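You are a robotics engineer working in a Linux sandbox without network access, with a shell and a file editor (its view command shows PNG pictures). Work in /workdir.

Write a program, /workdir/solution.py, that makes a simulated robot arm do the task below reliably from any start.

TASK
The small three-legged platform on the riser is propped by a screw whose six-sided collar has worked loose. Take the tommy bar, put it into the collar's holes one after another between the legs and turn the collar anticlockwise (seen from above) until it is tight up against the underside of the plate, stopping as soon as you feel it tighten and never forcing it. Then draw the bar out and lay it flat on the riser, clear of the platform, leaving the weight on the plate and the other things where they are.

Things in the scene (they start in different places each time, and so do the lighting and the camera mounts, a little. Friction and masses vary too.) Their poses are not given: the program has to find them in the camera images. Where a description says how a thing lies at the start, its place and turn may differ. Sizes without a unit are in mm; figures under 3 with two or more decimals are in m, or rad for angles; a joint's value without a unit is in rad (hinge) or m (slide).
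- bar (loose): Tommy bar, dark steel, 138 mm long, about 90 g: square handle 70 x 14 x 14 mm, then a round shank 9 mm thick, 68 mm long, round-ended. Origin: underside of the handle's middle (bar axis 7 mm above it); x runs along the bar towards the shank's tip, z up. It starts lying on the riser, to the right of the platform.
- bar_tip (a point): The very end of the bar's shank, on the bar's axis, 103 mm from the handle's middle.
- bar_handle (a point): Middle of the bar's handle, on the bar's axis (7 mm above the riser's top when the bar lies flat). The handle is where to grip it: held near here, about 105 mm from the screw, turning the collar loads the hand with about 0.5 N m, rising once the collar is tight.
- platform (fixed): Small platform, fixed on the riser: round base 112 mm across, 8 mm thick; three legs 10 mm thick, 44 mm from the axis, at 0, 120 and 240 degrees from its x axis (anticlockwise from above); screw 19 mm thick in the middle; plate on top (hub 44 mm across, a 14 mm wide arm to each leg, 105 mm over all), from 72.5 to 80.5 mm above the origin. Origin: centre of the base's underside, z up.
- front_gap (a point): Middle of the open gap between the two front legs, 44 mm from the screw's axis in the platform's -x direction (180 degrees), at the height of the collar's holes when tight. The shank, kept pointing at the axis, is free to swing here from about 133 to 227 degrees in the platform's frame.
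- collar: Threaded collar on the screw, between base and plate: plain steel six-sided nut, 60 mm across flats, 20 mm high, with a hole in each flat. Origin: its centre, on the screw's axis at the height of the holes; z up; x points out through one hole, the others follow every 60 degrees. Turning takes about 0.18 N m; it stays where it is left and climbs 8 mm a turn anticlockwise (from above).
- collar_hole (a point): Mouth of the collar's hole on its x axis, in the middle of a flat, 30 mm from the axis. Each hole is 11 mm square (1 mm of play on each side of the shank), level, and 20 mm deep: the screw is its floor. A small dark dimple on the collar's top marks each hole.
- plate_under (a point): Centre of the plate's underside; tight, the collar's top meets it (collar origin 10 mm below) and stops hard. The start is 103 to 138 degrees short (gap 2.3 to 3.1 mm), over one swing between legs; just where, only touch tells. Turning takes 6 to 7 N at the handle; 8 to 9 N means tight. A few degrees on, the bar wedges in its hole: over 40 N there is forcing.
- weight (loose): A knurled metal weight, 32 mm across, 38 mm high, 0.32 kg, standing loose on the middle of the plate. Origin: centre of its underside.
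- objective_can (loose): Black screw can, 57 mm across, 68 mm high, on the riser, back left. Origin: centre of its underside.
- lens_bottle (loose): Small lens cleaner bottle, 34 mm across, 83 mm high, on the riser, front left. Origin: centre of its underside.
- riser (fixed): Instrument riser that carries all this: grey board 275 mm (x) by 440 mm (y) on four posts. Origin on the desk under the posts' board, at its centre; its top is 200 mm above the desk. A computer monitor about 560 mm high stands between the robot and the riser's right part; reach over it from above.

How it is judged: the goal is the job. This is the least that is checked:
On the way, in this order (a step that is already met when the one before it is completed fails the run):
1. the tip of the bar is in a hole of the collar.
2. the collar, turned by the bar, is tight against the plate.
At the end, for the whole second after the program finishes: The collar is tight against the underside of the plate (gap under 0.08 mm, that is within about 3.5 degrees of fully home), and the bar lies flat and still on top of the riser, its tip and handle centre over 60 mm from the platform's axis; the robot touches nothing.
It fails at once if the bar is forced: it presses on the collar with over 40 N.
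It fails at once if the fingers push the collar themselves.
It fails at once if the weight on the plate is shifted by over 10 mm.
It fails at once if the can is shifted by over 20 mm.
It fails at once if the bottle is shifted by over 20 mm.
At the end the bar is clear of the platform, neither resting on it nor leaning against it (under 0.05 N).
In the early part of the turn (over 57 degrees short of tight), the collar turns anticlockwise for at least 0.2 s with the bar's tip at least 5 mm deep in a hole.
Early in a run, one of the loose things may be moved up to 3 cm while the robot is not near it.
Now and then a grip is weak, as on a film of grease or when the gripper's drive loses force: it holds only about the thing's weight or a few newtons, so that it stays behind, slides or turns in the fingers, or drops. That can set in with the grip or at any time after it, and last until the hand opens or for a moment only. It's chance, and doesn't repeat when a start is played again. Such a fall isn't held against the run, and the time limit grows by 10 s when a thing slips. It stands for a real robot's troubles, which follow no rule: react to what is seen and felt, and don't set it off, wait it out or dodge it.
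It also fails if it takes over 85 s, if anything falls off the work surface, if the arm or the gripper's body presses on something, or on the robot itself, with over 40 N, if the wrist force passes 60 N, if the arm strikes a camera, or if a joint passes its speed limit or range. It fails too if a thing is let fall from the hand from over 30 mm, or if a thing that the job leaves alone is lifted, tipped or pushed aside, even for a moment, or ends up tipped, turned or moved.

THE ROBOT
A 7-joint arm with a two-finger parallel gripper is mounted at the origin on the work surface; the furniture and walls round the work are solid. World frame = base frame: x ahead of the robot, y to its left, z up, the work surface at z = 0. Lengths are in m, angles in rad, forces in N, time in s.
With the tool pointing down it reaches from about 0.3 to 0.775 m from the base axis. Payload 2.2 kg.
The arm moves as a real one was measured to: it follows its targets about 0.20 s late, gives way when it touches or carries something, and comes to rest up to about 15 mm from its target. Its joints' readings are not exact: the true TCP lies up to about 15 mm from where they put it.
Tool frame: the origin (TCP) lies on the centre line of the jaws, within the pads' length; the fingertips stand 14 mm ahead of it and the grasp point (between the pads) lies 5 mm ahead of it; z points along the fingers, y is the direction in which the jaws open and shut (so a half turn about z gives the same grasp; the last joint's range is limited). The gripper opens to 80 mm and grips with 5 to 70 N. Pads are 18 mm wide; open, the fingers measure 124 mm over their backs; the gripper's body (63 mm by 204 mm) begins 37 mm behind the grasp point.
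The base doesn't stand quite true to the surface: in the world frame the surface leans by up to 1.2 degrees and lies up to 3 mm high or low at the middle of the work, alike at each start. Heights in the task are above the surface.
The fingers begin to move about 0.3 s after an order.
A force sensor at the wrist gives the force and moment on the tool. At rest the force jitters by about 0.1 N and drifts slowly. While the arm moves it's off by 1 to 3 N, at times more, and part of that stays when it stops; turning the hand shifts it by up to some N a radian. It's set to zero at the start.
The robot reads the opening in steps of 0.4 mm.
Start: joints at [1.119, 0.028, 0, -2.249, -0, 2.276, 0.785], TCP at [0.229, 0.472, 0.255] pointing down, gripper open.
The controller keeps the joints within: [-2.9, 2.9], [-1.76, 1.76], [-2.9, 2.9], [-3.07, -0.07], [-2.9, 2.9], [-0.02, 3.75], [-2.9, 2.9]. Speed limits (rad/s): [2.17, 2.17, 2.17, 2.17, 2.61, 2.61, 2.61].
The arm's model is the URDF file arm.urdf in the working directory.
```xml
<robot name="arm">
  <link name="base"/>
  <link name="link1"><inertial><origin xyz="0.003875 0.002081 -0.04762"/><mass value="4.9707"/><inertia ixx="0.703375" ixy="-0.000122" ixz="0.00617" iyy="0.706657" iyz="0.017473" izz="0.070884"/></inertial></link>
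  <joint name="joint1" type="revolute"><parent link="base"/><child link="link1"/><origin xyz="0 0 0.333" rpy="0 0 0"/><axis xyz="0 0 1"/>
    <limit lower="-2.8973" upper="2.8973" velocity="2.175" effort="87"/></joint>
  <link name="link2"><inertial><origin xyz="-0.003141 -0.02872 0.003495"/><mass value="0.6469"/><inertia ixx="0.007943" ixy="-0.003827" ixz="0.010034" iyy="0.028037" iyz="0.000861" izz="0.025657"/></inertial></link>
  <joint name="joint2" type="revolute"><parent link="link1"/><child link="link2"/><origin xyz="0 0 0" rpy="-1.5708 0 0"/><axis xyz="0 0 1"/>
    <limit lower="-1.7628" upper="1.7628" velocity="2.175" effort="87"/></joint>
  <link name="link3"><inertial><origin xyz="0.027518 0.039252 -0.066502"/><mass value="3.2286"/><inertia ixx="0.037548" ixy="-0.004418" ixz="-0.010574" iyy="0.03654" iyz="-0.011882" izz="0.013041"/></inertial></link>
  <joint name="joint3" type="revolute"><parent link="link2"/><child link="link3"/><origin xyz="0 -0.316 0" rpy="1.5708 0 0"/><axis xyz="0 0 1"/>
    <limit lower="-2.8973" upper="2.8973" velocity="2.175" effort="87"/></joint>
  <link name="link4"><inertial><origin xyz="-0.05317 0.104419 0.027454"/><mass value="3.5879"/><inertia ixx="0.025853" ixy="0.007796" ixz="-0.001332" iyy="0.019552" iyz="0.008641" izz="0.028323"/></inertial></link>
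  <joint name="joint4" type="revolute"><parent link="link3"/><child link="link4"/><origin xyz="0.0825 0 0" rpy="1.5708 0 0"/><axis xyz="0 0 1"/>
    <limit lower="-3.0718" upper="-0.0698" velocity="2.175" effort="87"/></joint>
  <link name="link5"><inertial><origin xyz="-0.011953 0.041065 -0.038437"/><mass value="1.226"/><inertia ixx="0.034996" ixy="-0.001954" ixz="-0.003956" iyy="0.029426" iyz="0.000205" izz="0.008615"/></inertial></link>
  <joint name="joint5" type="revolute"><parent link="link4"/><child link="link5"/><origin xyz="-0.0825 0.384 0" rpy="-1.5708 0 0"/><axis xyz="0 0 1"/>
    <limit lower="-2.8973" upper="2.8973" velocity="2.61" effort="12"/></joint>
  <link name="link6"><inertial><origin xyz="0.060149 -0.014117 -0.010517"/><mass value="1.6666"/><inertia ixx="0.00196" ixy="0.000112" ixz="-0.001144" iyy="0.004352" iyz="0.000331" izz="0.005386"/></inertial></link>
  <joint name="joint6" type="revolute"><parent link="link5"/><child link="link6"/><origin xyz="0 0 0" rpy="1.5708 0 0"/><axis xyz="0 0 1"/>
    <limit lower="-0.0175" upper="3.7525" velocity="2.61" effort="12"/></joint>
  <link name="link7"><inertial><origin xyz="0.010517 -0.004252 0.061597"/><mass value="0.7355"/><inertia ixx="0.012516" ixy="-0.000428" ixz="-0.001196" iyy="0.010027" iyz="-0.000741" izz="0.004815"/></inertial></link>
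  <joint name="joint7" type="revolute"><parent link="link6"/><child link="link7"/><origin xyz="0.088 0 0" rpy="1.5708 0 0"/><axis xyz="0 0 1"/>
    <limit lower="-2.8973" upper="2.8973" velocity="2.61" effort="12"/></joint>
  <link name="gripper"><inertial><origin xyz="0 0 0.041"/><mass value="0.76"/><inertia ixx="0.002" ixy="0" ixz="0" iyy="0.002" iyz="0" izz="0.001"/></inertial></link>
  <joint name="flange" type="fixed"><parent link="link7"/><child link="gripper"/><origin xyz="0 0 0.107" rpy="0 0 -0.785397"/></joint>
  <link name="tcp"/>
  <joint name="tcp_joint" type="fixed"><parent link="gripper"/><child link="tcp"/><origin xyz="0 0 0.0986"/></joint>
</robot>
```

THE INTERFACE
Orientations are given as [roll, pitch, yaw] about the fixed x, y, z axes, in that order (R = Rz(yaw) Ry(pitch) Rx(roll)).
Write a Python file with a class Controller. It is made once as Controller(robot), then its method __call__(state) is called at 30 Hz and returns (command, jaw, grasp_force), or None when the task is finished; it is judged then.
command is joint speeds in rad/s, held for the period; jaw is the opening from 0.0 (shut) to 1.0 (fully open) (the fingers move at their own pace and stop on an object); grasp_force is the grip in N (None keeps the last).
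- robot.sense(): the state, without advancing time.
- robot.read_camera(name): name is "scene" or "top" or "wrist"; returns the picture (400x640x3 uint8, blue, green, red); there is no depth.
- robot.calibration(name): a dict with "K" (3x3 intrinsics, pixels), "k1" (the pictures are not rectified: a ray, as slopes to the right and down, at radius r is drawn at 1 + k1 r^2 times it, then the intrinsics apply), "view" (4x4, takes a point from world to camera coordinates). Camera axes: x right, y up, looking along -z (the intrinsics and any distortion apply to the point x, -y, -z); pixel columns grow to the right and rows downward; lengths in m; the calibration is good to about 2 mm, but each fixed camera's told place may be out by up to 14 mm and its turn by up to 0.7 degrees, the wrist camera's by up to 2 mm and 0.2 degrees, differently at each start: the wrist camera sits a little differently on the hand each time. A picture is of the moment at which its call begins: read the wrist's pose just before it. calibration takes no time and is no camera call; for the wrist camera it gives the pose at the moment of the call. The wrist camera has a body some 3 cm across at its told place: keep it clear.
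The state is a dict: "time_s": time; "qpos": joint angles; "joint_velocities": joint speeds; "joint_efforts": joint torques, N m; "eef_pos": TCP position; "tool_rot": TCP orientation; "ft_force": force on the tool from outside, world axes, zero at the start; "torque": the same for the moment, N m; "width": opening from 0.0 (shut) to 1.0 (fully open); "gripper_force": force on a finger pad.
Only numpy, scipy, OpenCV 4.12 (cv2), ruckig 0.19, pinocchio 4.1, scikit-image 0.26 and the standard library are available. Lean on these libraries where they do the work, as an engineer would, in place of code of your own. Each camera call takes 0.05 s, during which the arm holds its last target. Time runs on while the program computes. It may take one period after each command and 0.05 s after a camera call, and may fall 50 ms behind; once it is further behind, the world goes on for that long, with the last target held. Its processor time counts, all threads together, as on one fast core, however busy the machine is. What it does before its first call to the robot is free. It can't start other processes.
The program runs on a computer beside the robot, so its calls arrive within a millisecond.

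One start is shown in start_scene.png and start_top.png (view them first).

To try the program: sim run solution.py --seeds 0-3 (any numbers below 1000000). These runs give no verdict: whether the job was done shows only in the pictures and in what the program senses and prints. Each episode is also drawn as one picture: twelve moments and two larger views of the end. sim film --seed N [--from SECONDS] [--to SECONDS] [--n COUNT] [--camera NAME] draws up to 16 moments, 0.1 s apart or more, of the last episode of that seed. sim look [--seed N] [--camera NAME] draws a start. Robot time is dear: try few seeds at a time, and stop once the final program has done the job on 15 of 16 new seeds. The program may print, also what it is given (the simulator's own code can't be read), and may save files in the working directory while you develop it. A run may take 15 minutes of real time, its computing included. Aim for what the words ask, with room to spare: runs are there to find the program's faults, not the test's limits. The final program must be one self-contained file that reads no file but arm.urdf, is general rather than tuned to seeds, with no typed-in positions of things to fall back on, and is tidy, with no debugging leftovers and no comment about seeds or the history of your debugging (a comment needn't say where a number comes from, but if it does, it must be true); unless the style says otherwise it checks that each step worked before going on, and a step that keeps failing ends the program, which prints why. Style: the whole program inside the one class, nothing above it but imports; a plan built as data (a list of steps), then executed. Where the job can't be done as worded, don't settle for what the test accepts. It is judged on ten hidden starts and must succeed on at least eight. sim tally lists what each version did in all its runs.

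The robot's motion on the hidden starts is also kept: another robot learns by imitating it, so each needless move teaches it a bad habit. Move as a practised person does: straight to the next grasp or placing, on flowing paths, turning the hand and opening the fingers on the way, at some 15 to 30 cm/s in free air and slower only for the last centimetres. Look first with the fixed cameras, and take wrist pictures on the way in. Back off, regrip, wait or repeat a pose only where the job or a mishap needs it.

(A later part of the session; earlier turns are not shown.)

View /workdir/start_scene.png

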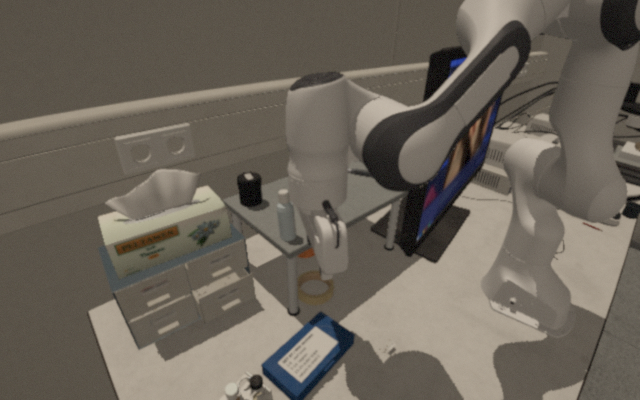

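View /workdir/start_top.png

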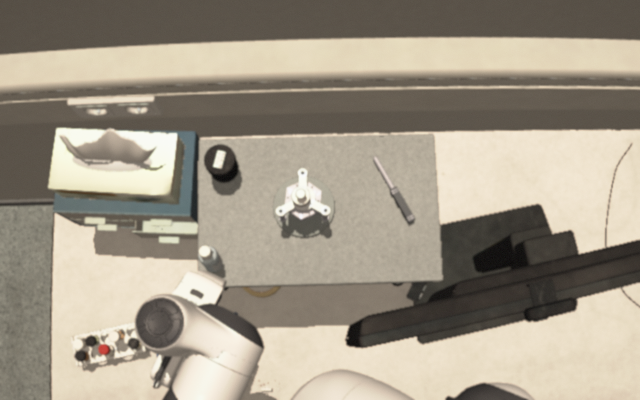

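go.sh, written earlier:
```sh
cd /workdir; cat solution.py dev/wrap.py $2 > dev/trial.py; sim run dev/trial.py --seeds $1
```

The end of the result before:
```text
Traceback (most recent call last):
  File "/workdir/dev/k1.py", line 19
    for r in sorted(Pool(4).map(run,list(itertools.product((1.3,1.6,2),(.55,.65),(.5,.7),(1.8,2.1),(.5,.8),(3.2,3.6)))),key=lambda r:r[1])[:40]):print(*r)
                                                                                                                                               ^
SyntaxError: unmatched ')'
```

```bash
cd /workdir; sed -i '$d' dev/k1.py; cat >> dev/k1.py <<'E'
L=list(itertools.product((1.3,1.6,2),(.55,.65),(.5,.7),(1.8,2.1),(.5,.8),(3.2,3.6)))
for r in sorted(Pool(4).map(run,L),key=lambda r:r[1])[:40]:print(*r)
E
OMP_NUM_THREADS=1 python -m dev.k1
```

```text
(2, 0.65, 0.7, 2.1, 0.5, 3.2) 1.58 0.021 0.33 0.155
(2, 0.65, 0.7, 2.1, 0.5, 3.6) 1.81 0.032 0.3 0.123
(2, 0.55, 0.7, 2.1, 0.5, 3.2) 1.84 0.023 0.33 0.155
(2, 0.55, 0.7, 2.1, 0.5, 3.6) 1.94 0.032 0.3 0.123
(2, 0.55, 0.7, 1.8, 0.5, 3.2) 1.95 0.034 0.34 0.117
(1.6, 0.65, 0.7, 2.1, 0.5, 3.2) 2.0 0.021 0.33 0.155
(2, 0.55, 0.7, 1.8, 0.5, 3.6) 2.09 0.032 0.32 0.081
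(2, 0.65, 0.7, 1.8, 0.5, 3.2) 2.14 0.033 0.34 0.117
(1.6, 0.65, 0.7, 2.1, 0.5, 3.6) 2.25 0.032 0.3 0.123
(2, 0.55, 0.7, 2.1, 0.8, 3.2) 2.28 0.034 0.3 0.084
(2, 0.55, 0.7, 2.1, 0.8, 3.6) 2.32 0.032 0.28 0.057
(1.6, 0.65, 0.7, 1.8, 0.5, 3.2) 2.38 0.033 0.34 0.117
(1.6, 0.55, 0.7, 2.1, 0.5, 3.2) 2.41 0.023 0.33 0.155
(2, 0.55, 0.5, 2.1, 0.5, 3.2) 2.46 0.033 0.31 0.107
(2, 0.65, 0.7, 2.1, 0.8, 3.2) 2.51 0.034 0.3 0.084
(1.6, 0.55, 0.7, 1.8, 0.5, 3.2) 2.52 0.034 0.34 0.117
(2, 0.55, 0.7, 1.8, 0.8, 3.2) 2.53 0.034 0.32 0.043
(1.6, 0.55, 0.7, 2.1, 0.5, 3.6) 2.54 0.032 0.3 0.123
(2, 0.55, 0.7, 1.8, 0.8, 3.6) 2.58 0.032 0.3 0.021
(2, 0.65, 0.7, 1.8, 0.5, 3.6) 2.59 0.032 0.32 0.081
(1.3, 0.65, 0.7, 2.1, 0.5, 3.2) 2.62 0.022 0.33 0.155
(1.6, 0.55, 0.7, 1.8, 0.5, 3.6) 2.68 0.032 0.32 0.081
(2, 0.55, 0.5, 2.1, 0.5, 3.6) 2.77 0.032 0.29 0.077
(2, 0.65, 0.7, 2.1, 0.8, 3.6) 2.77 0.032 0.28 0.057
(1.6, 0.65, 0.7, 1.8, 0.5, 3.6) 2.82 0.032 0.32 0.081
(1.3, 0.65, 0.7, 2.1, 0.5, 3.6) 2.96 0.032 0.3 0.123
(1.6, 0.55, 0.7, 2.1, 0.8, 3.2) 2.96 0.034 0.3 0.084
(1.3, 0.65, 0.7, 1.8, 0.5, 3.2) 2.98 0.033 0.34 0.117
(1.6, 0.55, 0.7, 2.1, 0.8, 3.6) 2.98 0.032 0.28 0.057
(2, 0.65, 0.5, 2.1, 0.5, 3.2) 3.01 0.032 0.31 0.107
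(1.6, 0.65, 0.7, 2.1, 0.8, 3.2) 3.04 0.034 0.3 0.084
(1.6, 0.55, 0.7, 1.8, 0.8, 3.2) 3.11 0.034 0.32 0.043
(1.6, 0.55, 0.7, 1.8, 0.8, 3.6) 3.13 0.032 0.3 0.021
(1.6, 0.55, 0.5, 2.1, 0.5, 3.2) 3.15 0.033 0.31 0.107
(1.6, 0.65, 0.7, 2.1, 0.8, 3.6) 3.17 0.032 0.28 0.057
(1.3, 0.55, 0.7, 2.1, 0.5, 3.2) 3.23 0.023 0.33 0.155
(1.3, 0.55, 0.7, 1.8, 0.5, 3.2) 3.28 0.034 0.34 0.117
(1.3, 0.55, 0.7, 2.1, 0.5, 3.6) 3.34 0.032 0.3 0.123
(1.3, 0.65, 0.7, 1.8, 0.5, 3.6) 3.34 0.032 0.32 0.081
(1.6, 0.55, 0.5, 2.1, 0.5, 3.6) 3.45 0.032 0.29 0.077
```

```bash
cd /workdir; python - <<'E'
s=open('dev/k1.py').read()
s=s.replace("ex,te,dx,Tx,dy,Ty=P","ex,te,dx,Tx,dy,Ty=P;dy=dx+Tx-dy")
s=s.replace("c._move(Tx,dx,aim=np.r_[px-.04,c.goal['aim'][1:]]);c._move(1.4,dy+Ty-1.5,aim=np.r_[bx,c.goal['aim'][1:]])","c._move(Tx,dx,aim=np.r_[px-.06,py,.357])").replace("px-.04-X","px-.06-X")
s=s.replace("(1.3,1.6,2),(.55,.65),(.5,.7),(1.8,2.1),(.5,.8),(3.2,3.6)","(2,2.5),(.55,.62,.7),(.3,.5),(2.6,3.),(1.1,1.4),(1.9,)")
open('dev/k1.py','w').write(s)
E
OMP_NUM_THREADS=1 python -m dev.k1
```

```text
(2.5, 0.62, 0.5, 3.0, 1.1, 1.9) 1.64 0.011 0.3 0.029
(2.5, 0.62, 0.5, 3.0, 1.4, 1.9) 1.64 0.008 0.32 0.056
(2.5, 0.7, 0.5, 3.0, 1.1, 1.9) 1.73 0.011 0.3 0.029
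(2.5, 0.7, 0.5, 3.0, 1.4, 1.9) 1.73 0.008 0.32 0.056
(2.5, 0.55, 0.5, 2.6, 1.1, 1.9) 1.82 0.01 0.31 0.038
(2.5, 0.55, 0.5, 2.6, 1.4, 1.9) 1.82 0.007 0.34 0.072
(2.5, 0.55, 0.5, 3.0, 1.1, 1.9) 1.83 0.011 0.3 0.029
(2.5, 0.55, 0.5, 3.0, 1.4, 1.9) 1.83 0.008 0.32 0.056
(2.5, 0.62, 0.5, 2.6, 1.1, 1.9) 1.85 0.01 0.31 0.038
(2.5, 0.62, 0.5, 2.6, 1.4, 1.9) 1.85 0.007 0.34 0.072
(2.5, 0.55, 0.3, 3.0, 1.1, 1.9) 1.91 0.011 0.3 0.029
(2.5, 0.55, 0.3, 3.0, 1.4, 1.9) 1.91 0.008 0.32 0.056
(2.5, 0.62, 0.3, 3.0, 1.1, 1.9) 1.99 0.011 0.3 0.029
(2.5, 0.62, 0.3, 3.0, 1.4, 1.9) 1.99 0.008 0.32 0.056
(2, 0.7, 0.5, 3.0, 1.1, 1.9) 2.02 0.011 0.3 0.029
(2, 0.7, 0.5, 3.0, 1.4, 1.9) 2.02 0.008 0.32 0.056
(2, 0.62, 0.5, 3.0, 1.1, 1.9) 2.03 0.011 0.3 0.029
(2, 0.62, 0.5, 3.0, 1.4, 1.9) 2.03 0.008 0.32 0.056
(2, 0.55, 0.5, 3.0, 1.1, 1.9) 2.15 0.011 0.3 0.029
(2, 0.55, 0.5, 3.0, 1.4, 1.9) 2.15 0.008 0.32 0.056
(2, 0.62, 0.5, 2.6, 1.1, 1.9) 2.18 0.01 0.31 0.038
(2, 0.62, 0.5, 2.6, 1.4, 1.9) 2.18 0.007 0.34 0.072
(2.5, 0.55, 0.3, 2.6, 1.1, 1.9) 2.2 0.01 0.31 0.038
(2.5, 0.55, 0.3, 2.6, 1.4, 1.9) 2.2 0.007 0.34 0.072
(2, 0.55, 0.5, 2.6, 1.1, 1.9) 2.22 0.01 0.31 0.038
(2, 0.55, 0.5, 2.6, 1.4, 1.9) 2.22 0.007 0.34 0.072
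(2.5, 0.7, 0.5, 2.6, 1.1, 1.9) 2.22 0.005 0.31 0.038
(2.5, 0.7, 0.5, 2.6, 1.4, 1.9) 2.22 -0.002 0.34 0.072
(2, 0.55, 0.3, 3.0, 1.1, 1.9) 2.35 0.011 0.3 0.029
(2, 0.55, 0.3, 3.0, 1.4, 1.9) 2.35 0.008 0.32 0.056
(2, 0.62, 0.3, 3.0, 1.1, 1.9) 2.36 0.011 0.3 0.029
(2, 0.62, 0.3, 3.0, 1.4, 1.9) 2.36 0.008 0.32 0.056
(2.5, 0.7, 0.3, 3.0, 1.1, 1.9) 2.4 0.009 0.3 0.029
(2.5, 0.7, 0.3, 3.0, 1.4, 1.9) 2.4 0.004 0.32 0.056
(2, 0.7, 0.5, 2.6, 1.1, 1.9) 2.41 0.006 0.31 0.038
(2, 0.7, 0.5, 2.6, 1.4, 1.9) 2.41 -0.0 0.34 0.072
(2, 0.55, 0.3, 2.6, 1.1, 1.9) 2.6 0.01 0.31 0.038
(2, 0.55, 0.3, 2.6, 1.4, 1.9) 2.6 0.007 0.34 0.072
(2.5, 0.62, 0.3, 2.6, 1.1, 1.9) 2.6 0.007 0.31 0.038
(2.5, 0.62, 0.3, 2.6, 1.4, 1.9) 2.6 0.001 0.34 0.072
```

```bash
cd /workdir; python - <<'E'
s=open('solution.py').read()
a=s.index("        self._move(1.8, 0.3, aim");b=s.index("        while self.now < self.arrival - 0.85")
s=s[:a]+'''        via = np.clip(grasp["aim"][0], self.axis[0] - 0.06, self.axis[0] - 0.02), self.axis[1]
        self._move(2.8, 0.5, aim=np.r_[via, self.goal["aim"][2]], heading=grasp["heading"])
        self.arrival = self._move(1.9, 2.1, aim=np.r_[grasp["aim"][:2], self.goal["aim"][2]])
'''+s[b:]
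s=s.replace("[out, out * out]","[out, out ** 2.5]").replace('(self.state["eef_pos"] - self.axis)[:2] + [0.04, 0]) < 0.12','self.state["eef_pos"][:2] - via) < 0.09').replace("self.now + 0.15)\n        if self.sightings","self.now + 0.17)\n        if self.sightings")
open('solution.py','w').write(s)
E
python -m dev.fake; cat > dev/show.py <<'E'
from dev.col import *
import sys
def load(n): return pickle.load(open('dev/runs/%03d.pkl'%int(n),'rb'))
if __name__=='__main__':
    log,pics,_=load(sys.argv[1])
    if len(sys.argv)>2: log=[l for l in log if float(sys.argv[2])<=l['st']['time_s']<=float(sys.argv[3])]
    g=lambda k:np.array([l['st'][k] for l in log]);G=lambda k:np.array([l[k] for l in log]);t=g('time_s')
    T=np.array([l['turn'] or [np.nan]*8 for l in log]);tip=G('tip');d=G('axis')-tip[:,:3,3];ax=tip[:,:3,0]
    rel=np.c_[(d[:,:2]*ax[:,:2]).sum(1),d[:,0]*ax[:,1]-d[:,1]*ax[:,0],-d[:,2]-.061].clip(-.008,.042)*1e3
    rows=[('speed',np.linalg.norm(np.gradient(g('eef_pos'),t,axis=0),axis=1)),('tip back,side,up',rel),('F',g('ft_force')),('M',g('torque')),('width,grip',np.c_[(g('width')*80).clip(0,20),g('gripper_force')/5]),('clr',[clr(l['st']['qpos']+l['cal'][:7]).min() for l in log])]
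    if np.isfinite(T).any(): rows+=[('cmdF,F,Mz/.07,lead deg',np.c_[T[:,3:5],T[:,5]/.07,np.degrees(T[:,2]-T[:,1])]),('bearing,rate',np.degrees(T[:,[1,6]]))]
    plot(t,rows,H=175)
    W=[p for p in pics if p['name']=='wrist'];ims=[]
    for p in W[:24]:
        im=cv2.resize(np.uint8(255*(p['im']/255)**.7),None,fx=.75,fy=.75,interpolation=cv2.INTER_AREA);cv2.putText(im,'%d %.1f %s'%(len(ims),p['st']['time_s'],p['step']),(5,290),0,.6,(0,0,255));ims.append(im)
    ims+=[ims[0]*0]*(-len(ims)%4);cv2.imwrite('dev/w.png',np.vstack([np.hstack(ims[i:i+4]) for i in range(0,len(ims),4)]))
E
time sh dev/go.sh 0-0; python -m dev.show 0
```

View /workdir/dev/t.png

View /workdir/dev/w.png

```text
0.4188790204786391 -0.744097885905547 0.5474457605702568 0.01215433470183049 {'aim': array([0.448 , 0.0952, 0.207 ]), 'heading': np.float64(0.2617993877991496), 'back': np.float64(-0.088), 'hold': array([0.088 , 0.    , 0.0095, 0.    , 0.    ]), 'lean': 0.0, 'pitch': 0.0}
seed 0: ran (31.67 s, 0.05 s of it while the program computed)
  peaks (forces smoothed over 0.04 s; joint_speed as a share of its limit): {'wrist_N': 13.97, 'joint_speed': 0.65}
  printed:
    0.0 _survey turned 0
    0.1 _set_out turned 0
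    3.4 _pick_up turned 0
    5.5 _carry turned 0
    8.2 _insert turned 0
    9.4 _turn turned 0
    11.8 _withdraw turned 45
    13.9 _insert turned 45
    15.1 _turn turned 45
    18.6 _withdraw turned 111
    20.7 _insert turned 111
    21.9 _turn turned 111
    25.1 _withdraw turned 126
    25.8 lay turned 126
    30.3 lay turned 126
    cal [-0.0067  0.0059  0.002  -0.0087  0.0277 -0.0091  0.0091  0.0043 -0.0066 -0.0001 -0.0019  0.0004 -0.      0.0008  0.0002  0.4804  0.2595  0.2084 -0.1516]
    [(2.6, (3, 4.5)), (2.8, (3, 3.1)), (3.0, (3, 3.2)), (3.2, (3, 3.0)), (6.7, (1, 0.6)), (7.0, (2, 1.5)), (11.8, (1, 0.0)), (18.6, (1, 0.0)), (25.1, (2, 1.6))]
    swing [ 24.    -42.852  33.148] 0.011825477842448313 loose {'can': array([0.046, 0.156]), 'bottle': array([-0.13 ,  0.152])}
    saved 0
seed 0 drawn, picture: /workdir/pics/film_3_0.png
1 run

real	0m42.474s
user	0m0.025s
sys	0m0.013s
```

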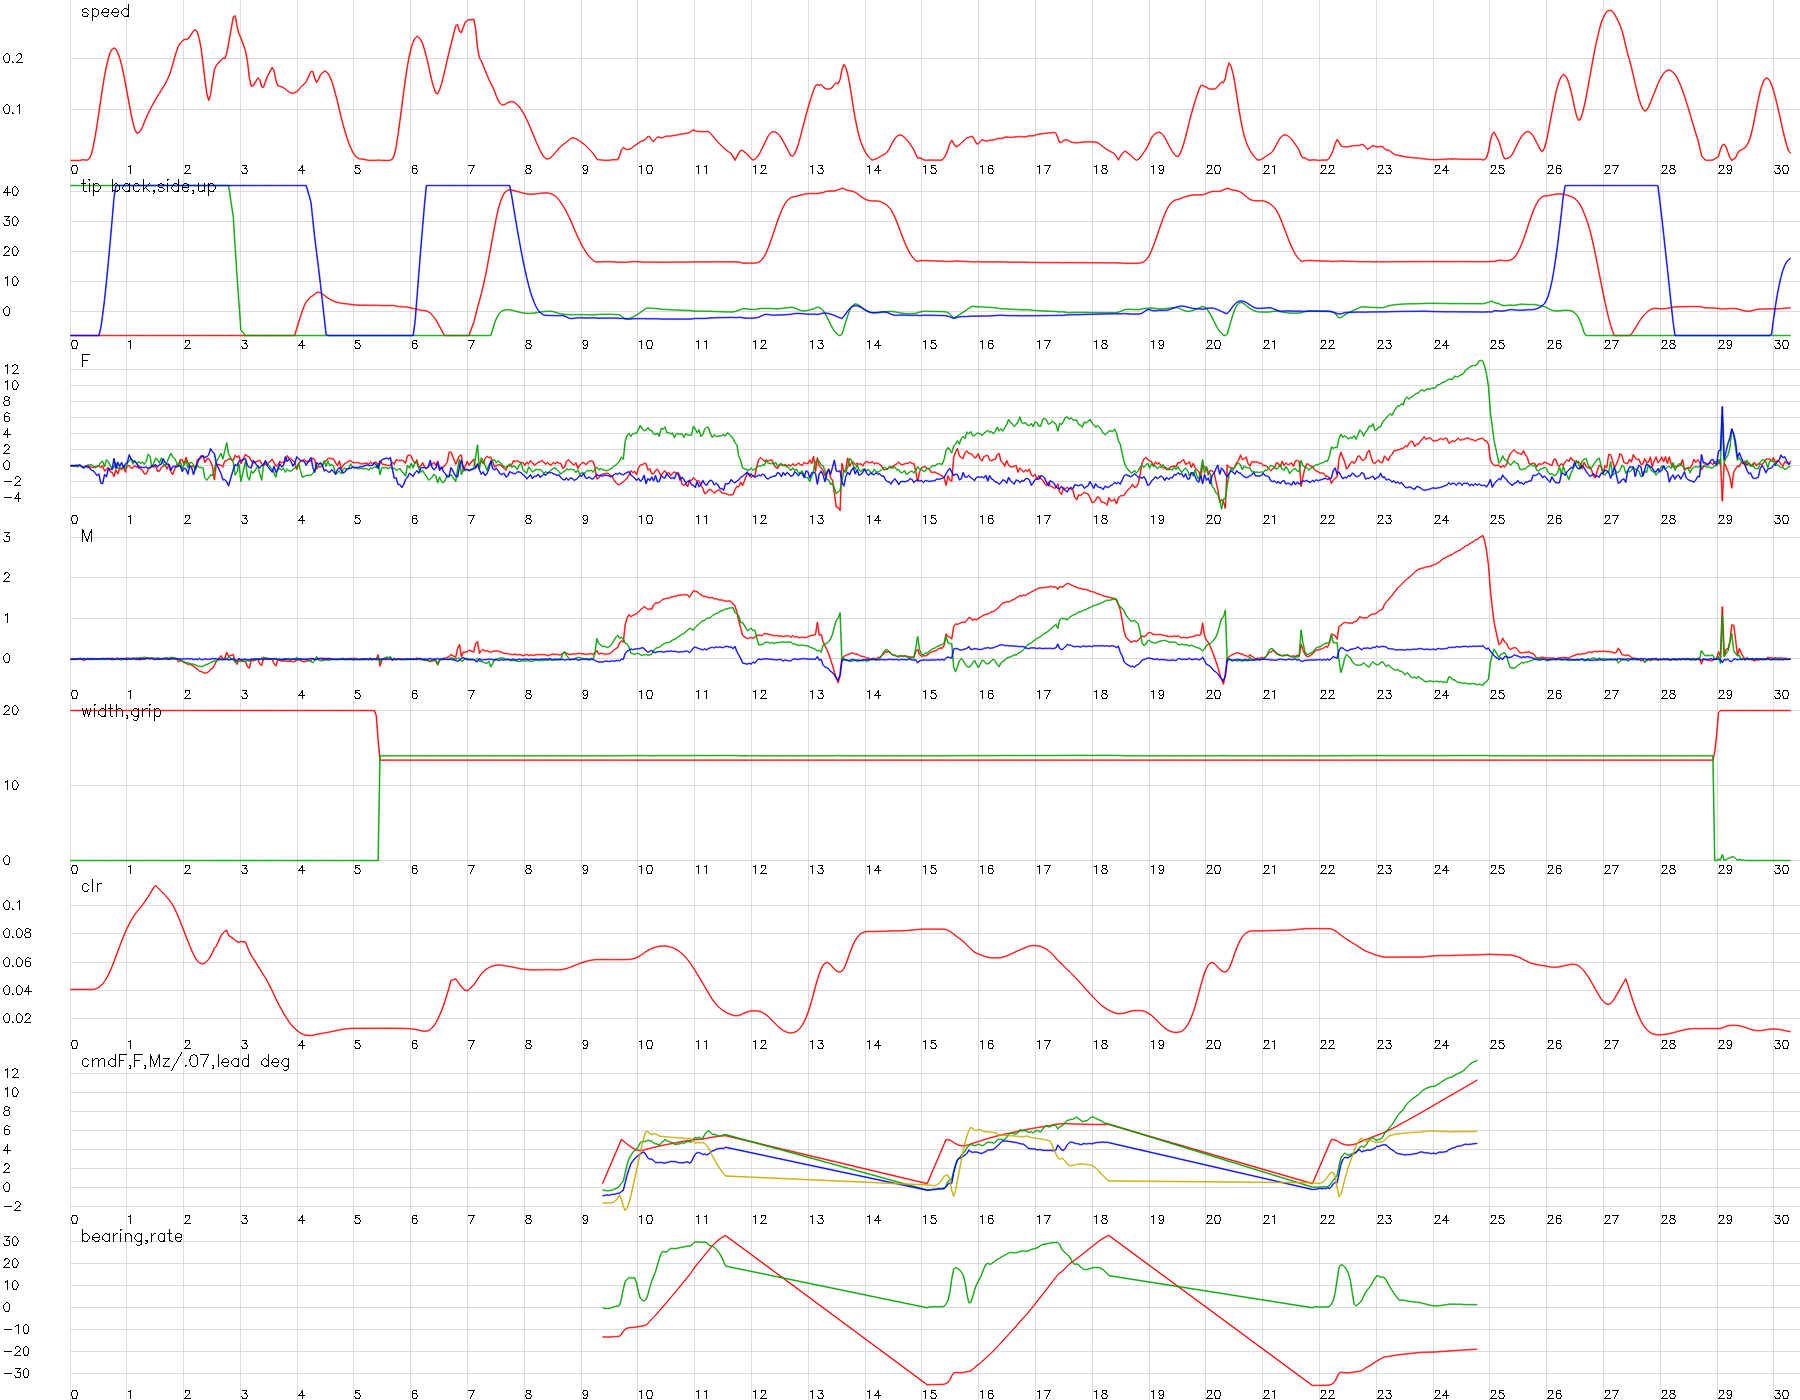

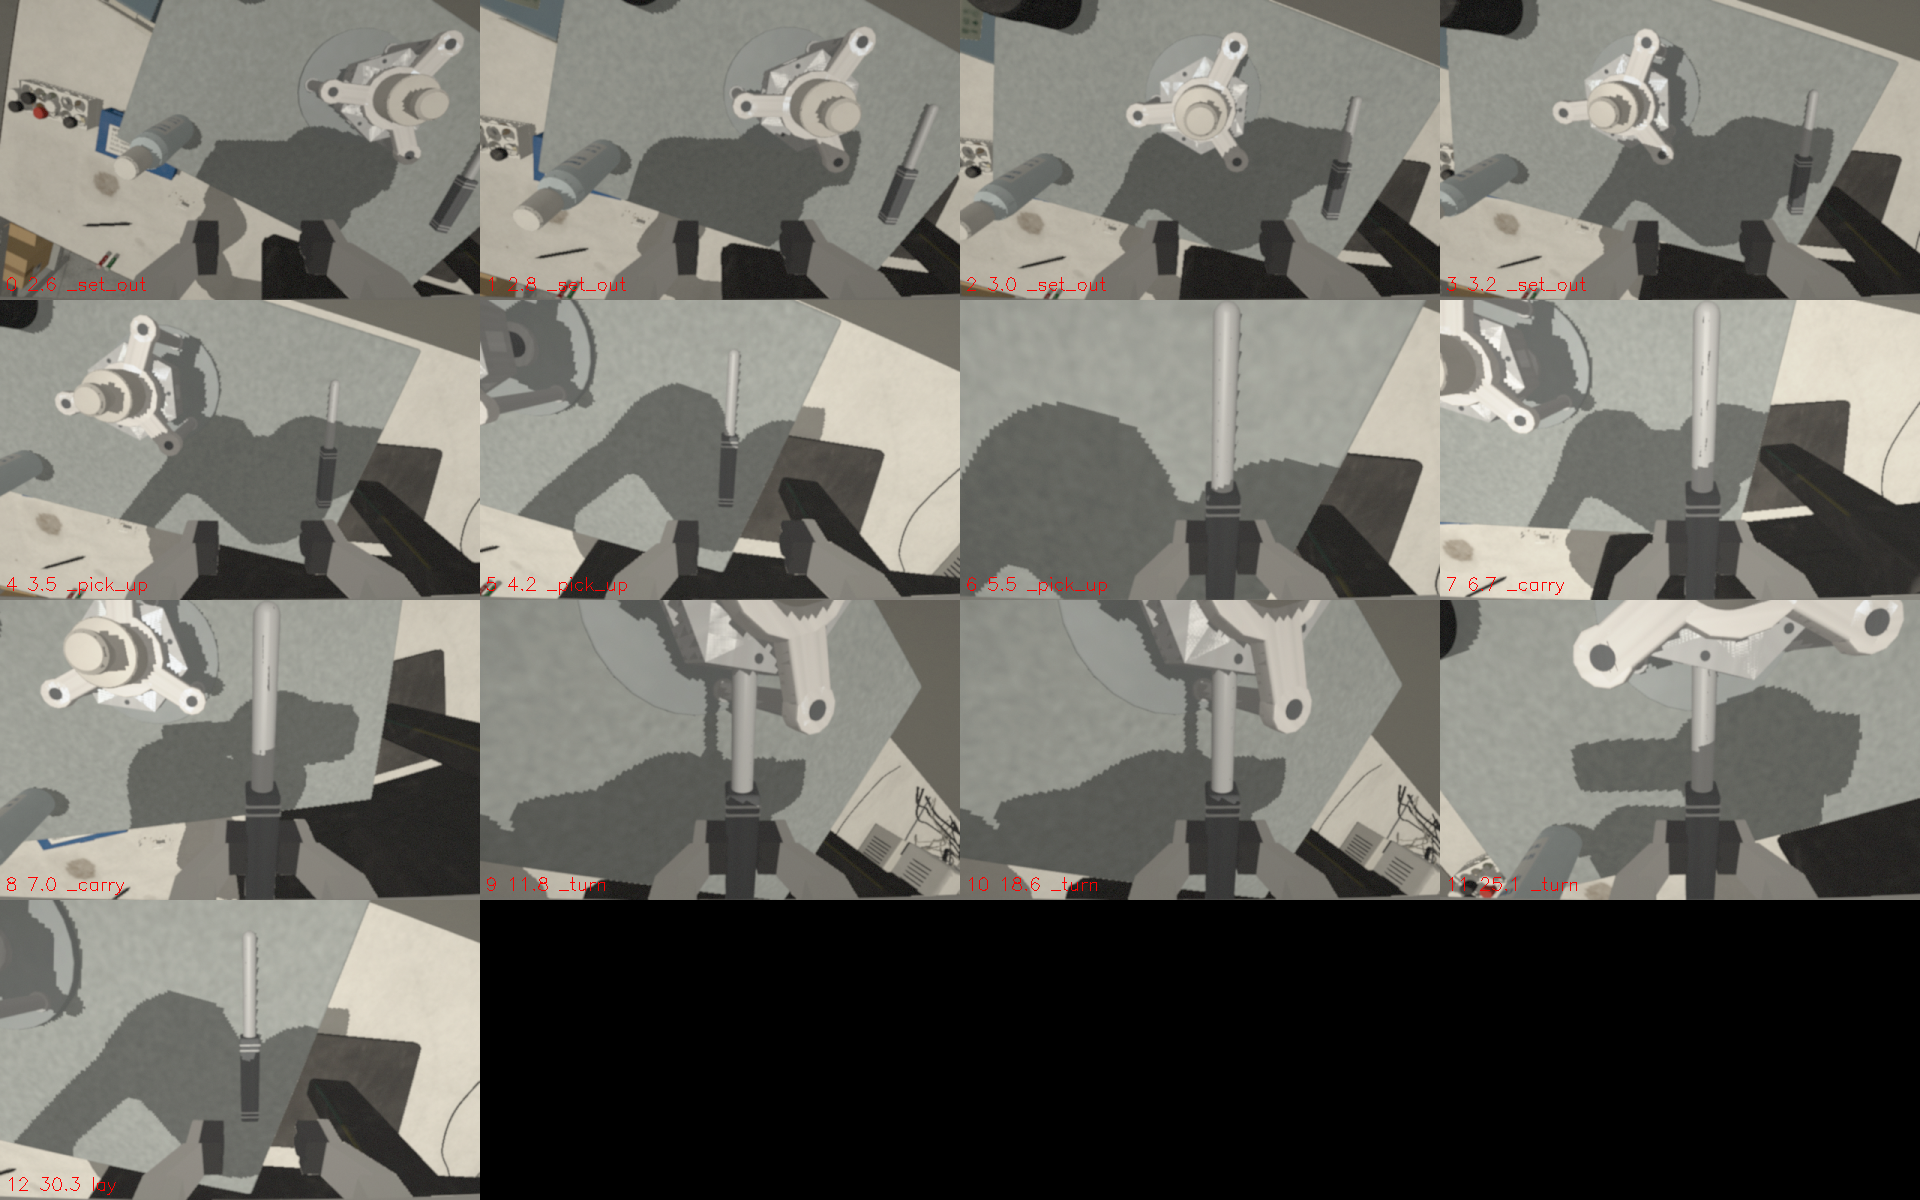

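```bash
cd /workdir; cat > dev/a10.py <<'E'
from dev.show import *
log,pics,_=load(sys.argv[1])
for l in log:
    t=l['st']['time_s']
    if any(a<t<b for a,b in eval(sys.argv[2])) and int(round(t*30))%int(sys.argv[3])==0:
        st=l['st'];R=Ro.from_euler('xyz',st['tool_rot']).as_matrix()@np.diag([1,-1,-1]);T=l['tip'];d=l['axis']-T[:3,3];ax=T[:3,0]
        print('%.2f'%t,(st['ft_force']@R).round(1),(st['torque']@R).round(2),'back %.1f side %.1f z %.1f'%(1e3*d[:2]@ax[:2],1e3*(d[0]*ax[1]-d[1]*ax[0]),-1e3*d[2]),np.degrees(pin.rpy.matrixToRpy(T[:3,:3])).round(1),'ref %.1f'%np.degrees(l['course']['heading']),round(st['width']*80,1),np.round(l['turn'][3],1) if l['turn'] else '')
E
python -m dev.a10 0 "[(13,13.7),(21.3,25.4)]" 3;python -m dev.a10 0 "[(28.5,29.5)]" 1
```

View /workdir/pics/film_3_0.png

```text
21.40 [ 0.3  0.2 -2.3] [ 0.03  0.13 -0.02] back 26.2 side -0.4 z 61.2 [ -0.2  -0.1 -35. ] ref -34.7 13.4 
21.50 [ 0.6 -0.3 -2.4] [ 0.02  0.08 -0.02] back 21.5 side -0.5 z 61.1 [ -0.2  -0.  -35. ] ref -34.7 13.4 
21.60 [ 0.9 -0.1 -2.1] [ 0.05  0.1  -0.02] back 18.1 side -0.5 z 61.1 [ -0.2  -0.  -35. ] ref -34.7 13.4 
21.70 [-1.2 -0.7 -1.9] [-0.03  0.46 -0.04] back 16.8 side -0.2 z 61.0 [ -0.2   0.  -35. ] ref -34.7 13.4 
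21.80 [ 0.4 -0.3 -2. ] [-0.01  0.14 -0.02] back 17.0 side 0.2 z 61.1 [ -0.2   0.  -35. ] ref -34.7 13.4 
21.90 [-0.4 -0.2 -2. ] [ 0.02  0.28 -0.01] back 16.9 side 0.2 z 61.1 [ -0.2   0.  -35. ] ref -34.7 13.4 0.9
22.00 [-0.9 -0.2 -1.8] [0.03 0.38 0.  ] back 16.9 side 0.1 z 61.1 [ -0.2   0.  -35. ] ref -34.7 13.4 2.3
22.10 [-1.5 -0.2 -1.5] [ 0.04  0.5  -0.01] back 16.8 side 0.1 z 61.0 [ -0.2   0.  -35. ] ref -34.3 13.4 3.7
22.20 [-3.2  0.8 -1.5] [0.18 0.84 0.04] back 16.7 side -0.1 z 60.9 [ -0.2   0.1 -34.9] ref -33.1 13.4 5.1
22.30 [-2.5  1.2 -0.9] [0.19 0.61 0.04] back 16.7 side -1.4 z 60.4 [ -0.3   0.1 -34.2] ref -31.3 13.4 5.0
22.40 [-1.   3.7 -1.5] [0.85 0.29 0.27] back 16.8 side -1.6 z 60.4 [ -0.2   0.2 -32.5] ref -29.3 13.4 4.7
22.50 [-1.8  2.9 -1.1] [0.74 0.49 0.21] back 16.7 side -0.4 z 60.7 [ -0.    0.2 -30.4] ref -27.3 13.4 4.5
22.60 [-1.5  3.5 -0.9] [0.87 0.31 0.25] back 16.7 side 0.4 z 60.7 [ -0.    0.3 -28.4] ref -25.3 13.4 4.6
22.70 [-0.8  4.6 -1.1] [1.02 0.3  0.26] back 16.6 side 1.3 z 60.8 [  0.    0.3 -26.3] ref -23.7 13.4 4.8
22.80 [-0.8  4.3 -1.5] [0.99 0.28 0.27] back 16.6 side 1.5 z 60.8 [ -0.    0.4 -24.5] ref -22.4 13.4 5.1
22.90 [-0.9  5.  -1.2] [1.06 0.3  0.27] back 16.6 side 1.4 z 60.8 [ -0.1   0.4 -23.3] ref -21.0 13.4 5.3
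23.00 [-1.1  4.5 -1.3] [1.12 0.26 0.32] back 16.6 side 1.3 z 60.8 [ -0.4   0.3 -21.8] ref -19.4 13.4 5.6
23.10 [-1.4  5.3 -1.2] [1.19 0.33 0.32] back 16.5 side 1.3 z 60.9 [ -0.8   0.3 -20.2] ref -17.8 13.4 5.8
23.20 [-1.3  6.3 -1.3] [1.44 0.28 0.27] back 16.6 side 1.8 z 60.9 [ -1.3   0.3 -18.7] ref -16.7 13.4 6.1
23.30 [-0.1  7.1 -1.4] [1.64 0.2  0.25] back 16.6 side 2.2 z 61.0 [ -1.7   0.3 -17.5] ref -16.0 13.4 6.4
23.40 [-0.1  7.9 -1.7] [1.8  0.18 0.23] back 16.6 side 2.4 z 61.0 [ -2.    0.3 -16.8] ref -15.6 13.4 6.7
23.50 [ 0.2  9.  -2. ] [1.97 0.12 0.22] back 16.6 side 2.5 z 61.0 [ -2.2   0.3 -16.2] ref -15.2 13.4 7.0
23.60 [ 0.8  9.3 -2. ] [2.1  0.07 0.23] back 16.6 side 2.6 z 61.0 [ -2.4   0.3 -15.8] ref -14.8 13.4 7.4
23.70 [ 0.3  9.6 -1.8] [2.23 0.07 0.24] back 16.6 side 2.6 z 61.1 [ -2.5   0.3 -15.5] ref -14.6 13.4 7.7
23.80 [ 0.9 10.2 -2.1] [2.3  0.05 0.25] back 16.6 side 2.6 z 61.1 [ -2.7   0.3 -15.2] ref -14.3 13.4 8.0
23.90 [ 1.  10.4 -2.1] [ 2.34 -0.01  0.23] back 16.6 side 2.7 z 61.1 [ -2.9   0.3 -15. ] ref -14.2 13.4 8.4
24.00 [ 0.7 10.4 -1.8] [ 2.39 -0.01  0.24] back 16.6 side 2.7 z 61.0 [ -3.1   0.3 -14.9] ref -14.1 13.4 8.7
24.10 [ 0.8 10.9 -1.8] [ 2.46 -0.    0.25] back 16.6 side 2.7 z 60.9 [ -3.2   0.3 -14.8] ref -14.0 13.4 9.1
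24.20 [ 0.9 11.2 -1.5] [2.56 0.02 0.25] back 16.6 side 2.7 z 60.9 [ -3.2   0.3 -14.7] ref -13.8 13.4 9.4
24.30 [ 0.3 11.4 -1.3] [2.6  0.14 0.29] back 16.6 side 2.6 z 60.9 [ -3.3   0.3 -14.5] ref -13.6 13.4 9.8
24.40 [ 0.6 11.8 -1.3] [2.7  0.05 0.3 ] back 16.6 side 2.6 z 60.9 [ -3.4   0.3 -14.4] ref -13.4 13.4 10.1
24.50 [ 0.6 12.1 -1.2] [2.8  0.01 0.3 ] back 16.6 side 2.6 z 60.9 [ -3.5   0.3 -14.2] ref -13.3 13.4 10.5
24.60 [ 0.6 12.8 -0.9] [2.87 0.01 0.29] back 16.6 side 2.6 z 60.9 [ -3.6   0.3 -14.1] ref -13.1 13.4 10.8
24.70 [ 0.4 13.1 -1.1] [2.96 0.03 0.31] back 16.6 side 2.6 z 60.8 [ -3.7   0.3 -14. ] ref -12.9 13.4 11.2
24.80 [ 0.4 13.8 -0.9] [3.06 0.02 0.31] back 16.6 side 2.6 z 60.8 [ -3.8   0.3 -13.8] ref -12.8 13.4 
24.90 [ 0.3 13.  -1.1] [2.98 0.04 0.28] back 16.6 side 2.7 z 60.8 [ -3.9   0.3 -13.7] ref -14.3 13.4 
25.00 [-0.8  6.8 -1.1] [1.68 0.28 0.22] back 16.7 side 3.3 z 60.8 [ -3.6   0.3 -14.1] ref -18.4 13.4 
28.52 [-0.5 -0.7 -1.9] [ 0.    0.   -0.02] back 1.7 side -170.2 z 16.1 [ 0.3  0.1 15.3] ref 15.0 13.4 
28.55 [ 0.1 -0.3 -1.9] [ 0.    0.01 -0.02] back 1.7 side -170.2 z 13.3 [ 0.3  0.1 15.3] ref 15.0 13.4 
28.58 [ 0.7 -0.4 -2. ] [ 0.01  0.01 -0.02] back 1.7 side -170.3 z 11.0 [ 0.3  0.1 15.3] ref 15.0 13.4 
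28.62 [ 0.4 -0.2 -1.8] [-0.    0.   -0.02] back 1.7 side -170.4 z 9.0 [ 0.3  0.1 15.3] ref 15.0 13.4 
28.65 [ 0.7 -0.3 -1.3] [ 0.02 -0.   -0.  ] back 1.7 side -170.6 z 7.5 [ 0.3  0.1 15.3] ref 15.0 13.4 
28.68 [ 0.5 -0.1 -1.4] [ 0.01  0.01 -0.01] back 1.6 side -170.7 z 6.3 [ 0.3  0.1 15.2] ref 15.0 13.4 
28.72 [-0.6 -0.2  1.4] [-0.05  0.24 -0.02] back 1.6 side -170.9 z 5.7 [ 0.2  0.1 15.2] ref 15.0 13.4 
28.75 [-0.1  0.   0.4] [ 0.05  0.13 -0.  ] back 1.3 side -171.0 z 5.9 [ 0.2  0.  15.2] ref 15.0 13.4 
28.78 [ 0.1 -0.1  0.4] [ 0.02  0.08 -0.01] back 1.2 side -171.1 z 5.9 [ 0.2 -0.  15.2] ref 15.0 13.4 
28.82 [ 0.1 -0.3  0.1] [ 0.   0.1 -0. ] back 1.2 side -171.1 z 5.9 [ 0.2 -0.  15.2] ref 15.0 13.4 
28.85 [ 0.3 -0.2  0.2] [ 0.    0.09 -0.01] back 1.2 side -171.1 z 5.9 [ 0.2 -0.  15.2] ref 15.0 13.4 
28.88 [ 0.2 -0.4  0.7] [-0.01  0.1   0.01] back 1.2 side -171.1 z 5.9 [ 0.2 -0.  15.2] ref 15.0 13.4 
28.92 [ 0.1 -0.3  0.8] [-0.   0.1  0. ] back 1.2 side -171.1 z 5.9 [ 0.2 -0.  15.2] ref 15.0 13.4 
28.95 [ 0.5 -0.1  0.3] [-0.   -0.01 -0.01] back 1.1 side -171.1 z 5.8 [ 0.2 -0.  15.2] ref 15.0 14.5 
28.98 [ 0.5 -0.2  0.2] [ 0.02 -0.   -0.  ] back 1.1 side -171.0 z 5.8 [ 0.2 -0.  15.2] ref 15.0 16.7 
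29.02 [0.4 0.6 1.9] [0.19 0.01 0.01] back 1.0 side -170.9 z 5.6 [ 0.2 -0.  15.2] ref 15.0 19.7 
29.05 [ 0.8 -0.1  1.9] [ 0.03 -0.11 -0.01] back 0.8 side -170.5 z 5.6 [ 0.3 -0.1 15.2] ref 15.0 22.7 
29.08 [-2.6  7.1  7.6] [ 1.54  0.67 -0.03] back 0.8 side -169.5 z 5.7 [ 0.4 -0.1 15.2] ref 15.0 25.6 
29.12 [0.4 0.3 0.8] [ 0.09  0.04 -0.  ] back 0.8 side -168.4 z 5.8 [ 0.4 -0.1 15.3] ref 15.0 29.0 
29.15 [0.1 0.9 1.8] [ 0.28  0.07 -0.02] back 0.9 side -167.2 z 5.8 [ 0.4 -0.1 15.3] ref 15.0 32.0 
29.18 [-0.3  1.4  2.8] [0.29 0.12 0.01] back 1.0 side -166.5 z 5.8 [ 0.4 -0.1 15.3] ref 15.0 33.5 
29.22 [-0.8  2.5  3.6] [ 0.52  0.29 -0.03] back 1.0 side -166.1 z 5.8 [ 0.4 -0.1 15.3] ref 15.0 34.2 
29.25 [-1.5  5.   4.7] [ 0.99  0.37 -0.03] back 1.0 side -166.1 z 5.8 [ 0.4 -0.1 15.4] ref 15.0 34.6 
29.28 [0.2 3.8 4.1] [ 0.86 -0.04  0.02] back 1.0 side -166.1 z 5.8 [ 0.4 -0.1 15.3] ref 15.0 34.9 
29.32 [0.2 2.2 3.1] [ 0.51 -0.01  0.01] back 0.9 side -166.3 z 5.8 [ 0.4 -0.1 15.3] ref 15.0 34.9 
29.35 [0.2 0.6 1. ] [ 0.11  0.05 -0.01] back 0.9 side -166.5 z 5.9 [ 0.3 -0.1 15.3] ref 15.0 34.9 
29.38 [0.1 0.9 1.7] [0.28 0.02 0.  ] back 0.7 side -167.3 z 5.8 [ 0.3 -0.1 15.3] ref 15.0 34.9 
29.42 [0.5 0.4 1.1] [ 0.13 -0.05 -0.01] back 0.5 side -168.0 z 5.9 [ 0.2 -0.2 15.2] ref 15.0 34.9 
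29.45 [0.4 0.2 0.5] [ 0.07 -0.   -0.  ] back 0.3 side -168.9 z 5.9 [ 0.2 -0.2 15.1] ref 15.0 34.9 
29.48 [ 0.6 -0.   0.1] [-0.   -0.02 -0.01] back 0.2 side -169.8 z 5.9 [ 0.2 -0.2 15.1] ref 15.0 34.9
```

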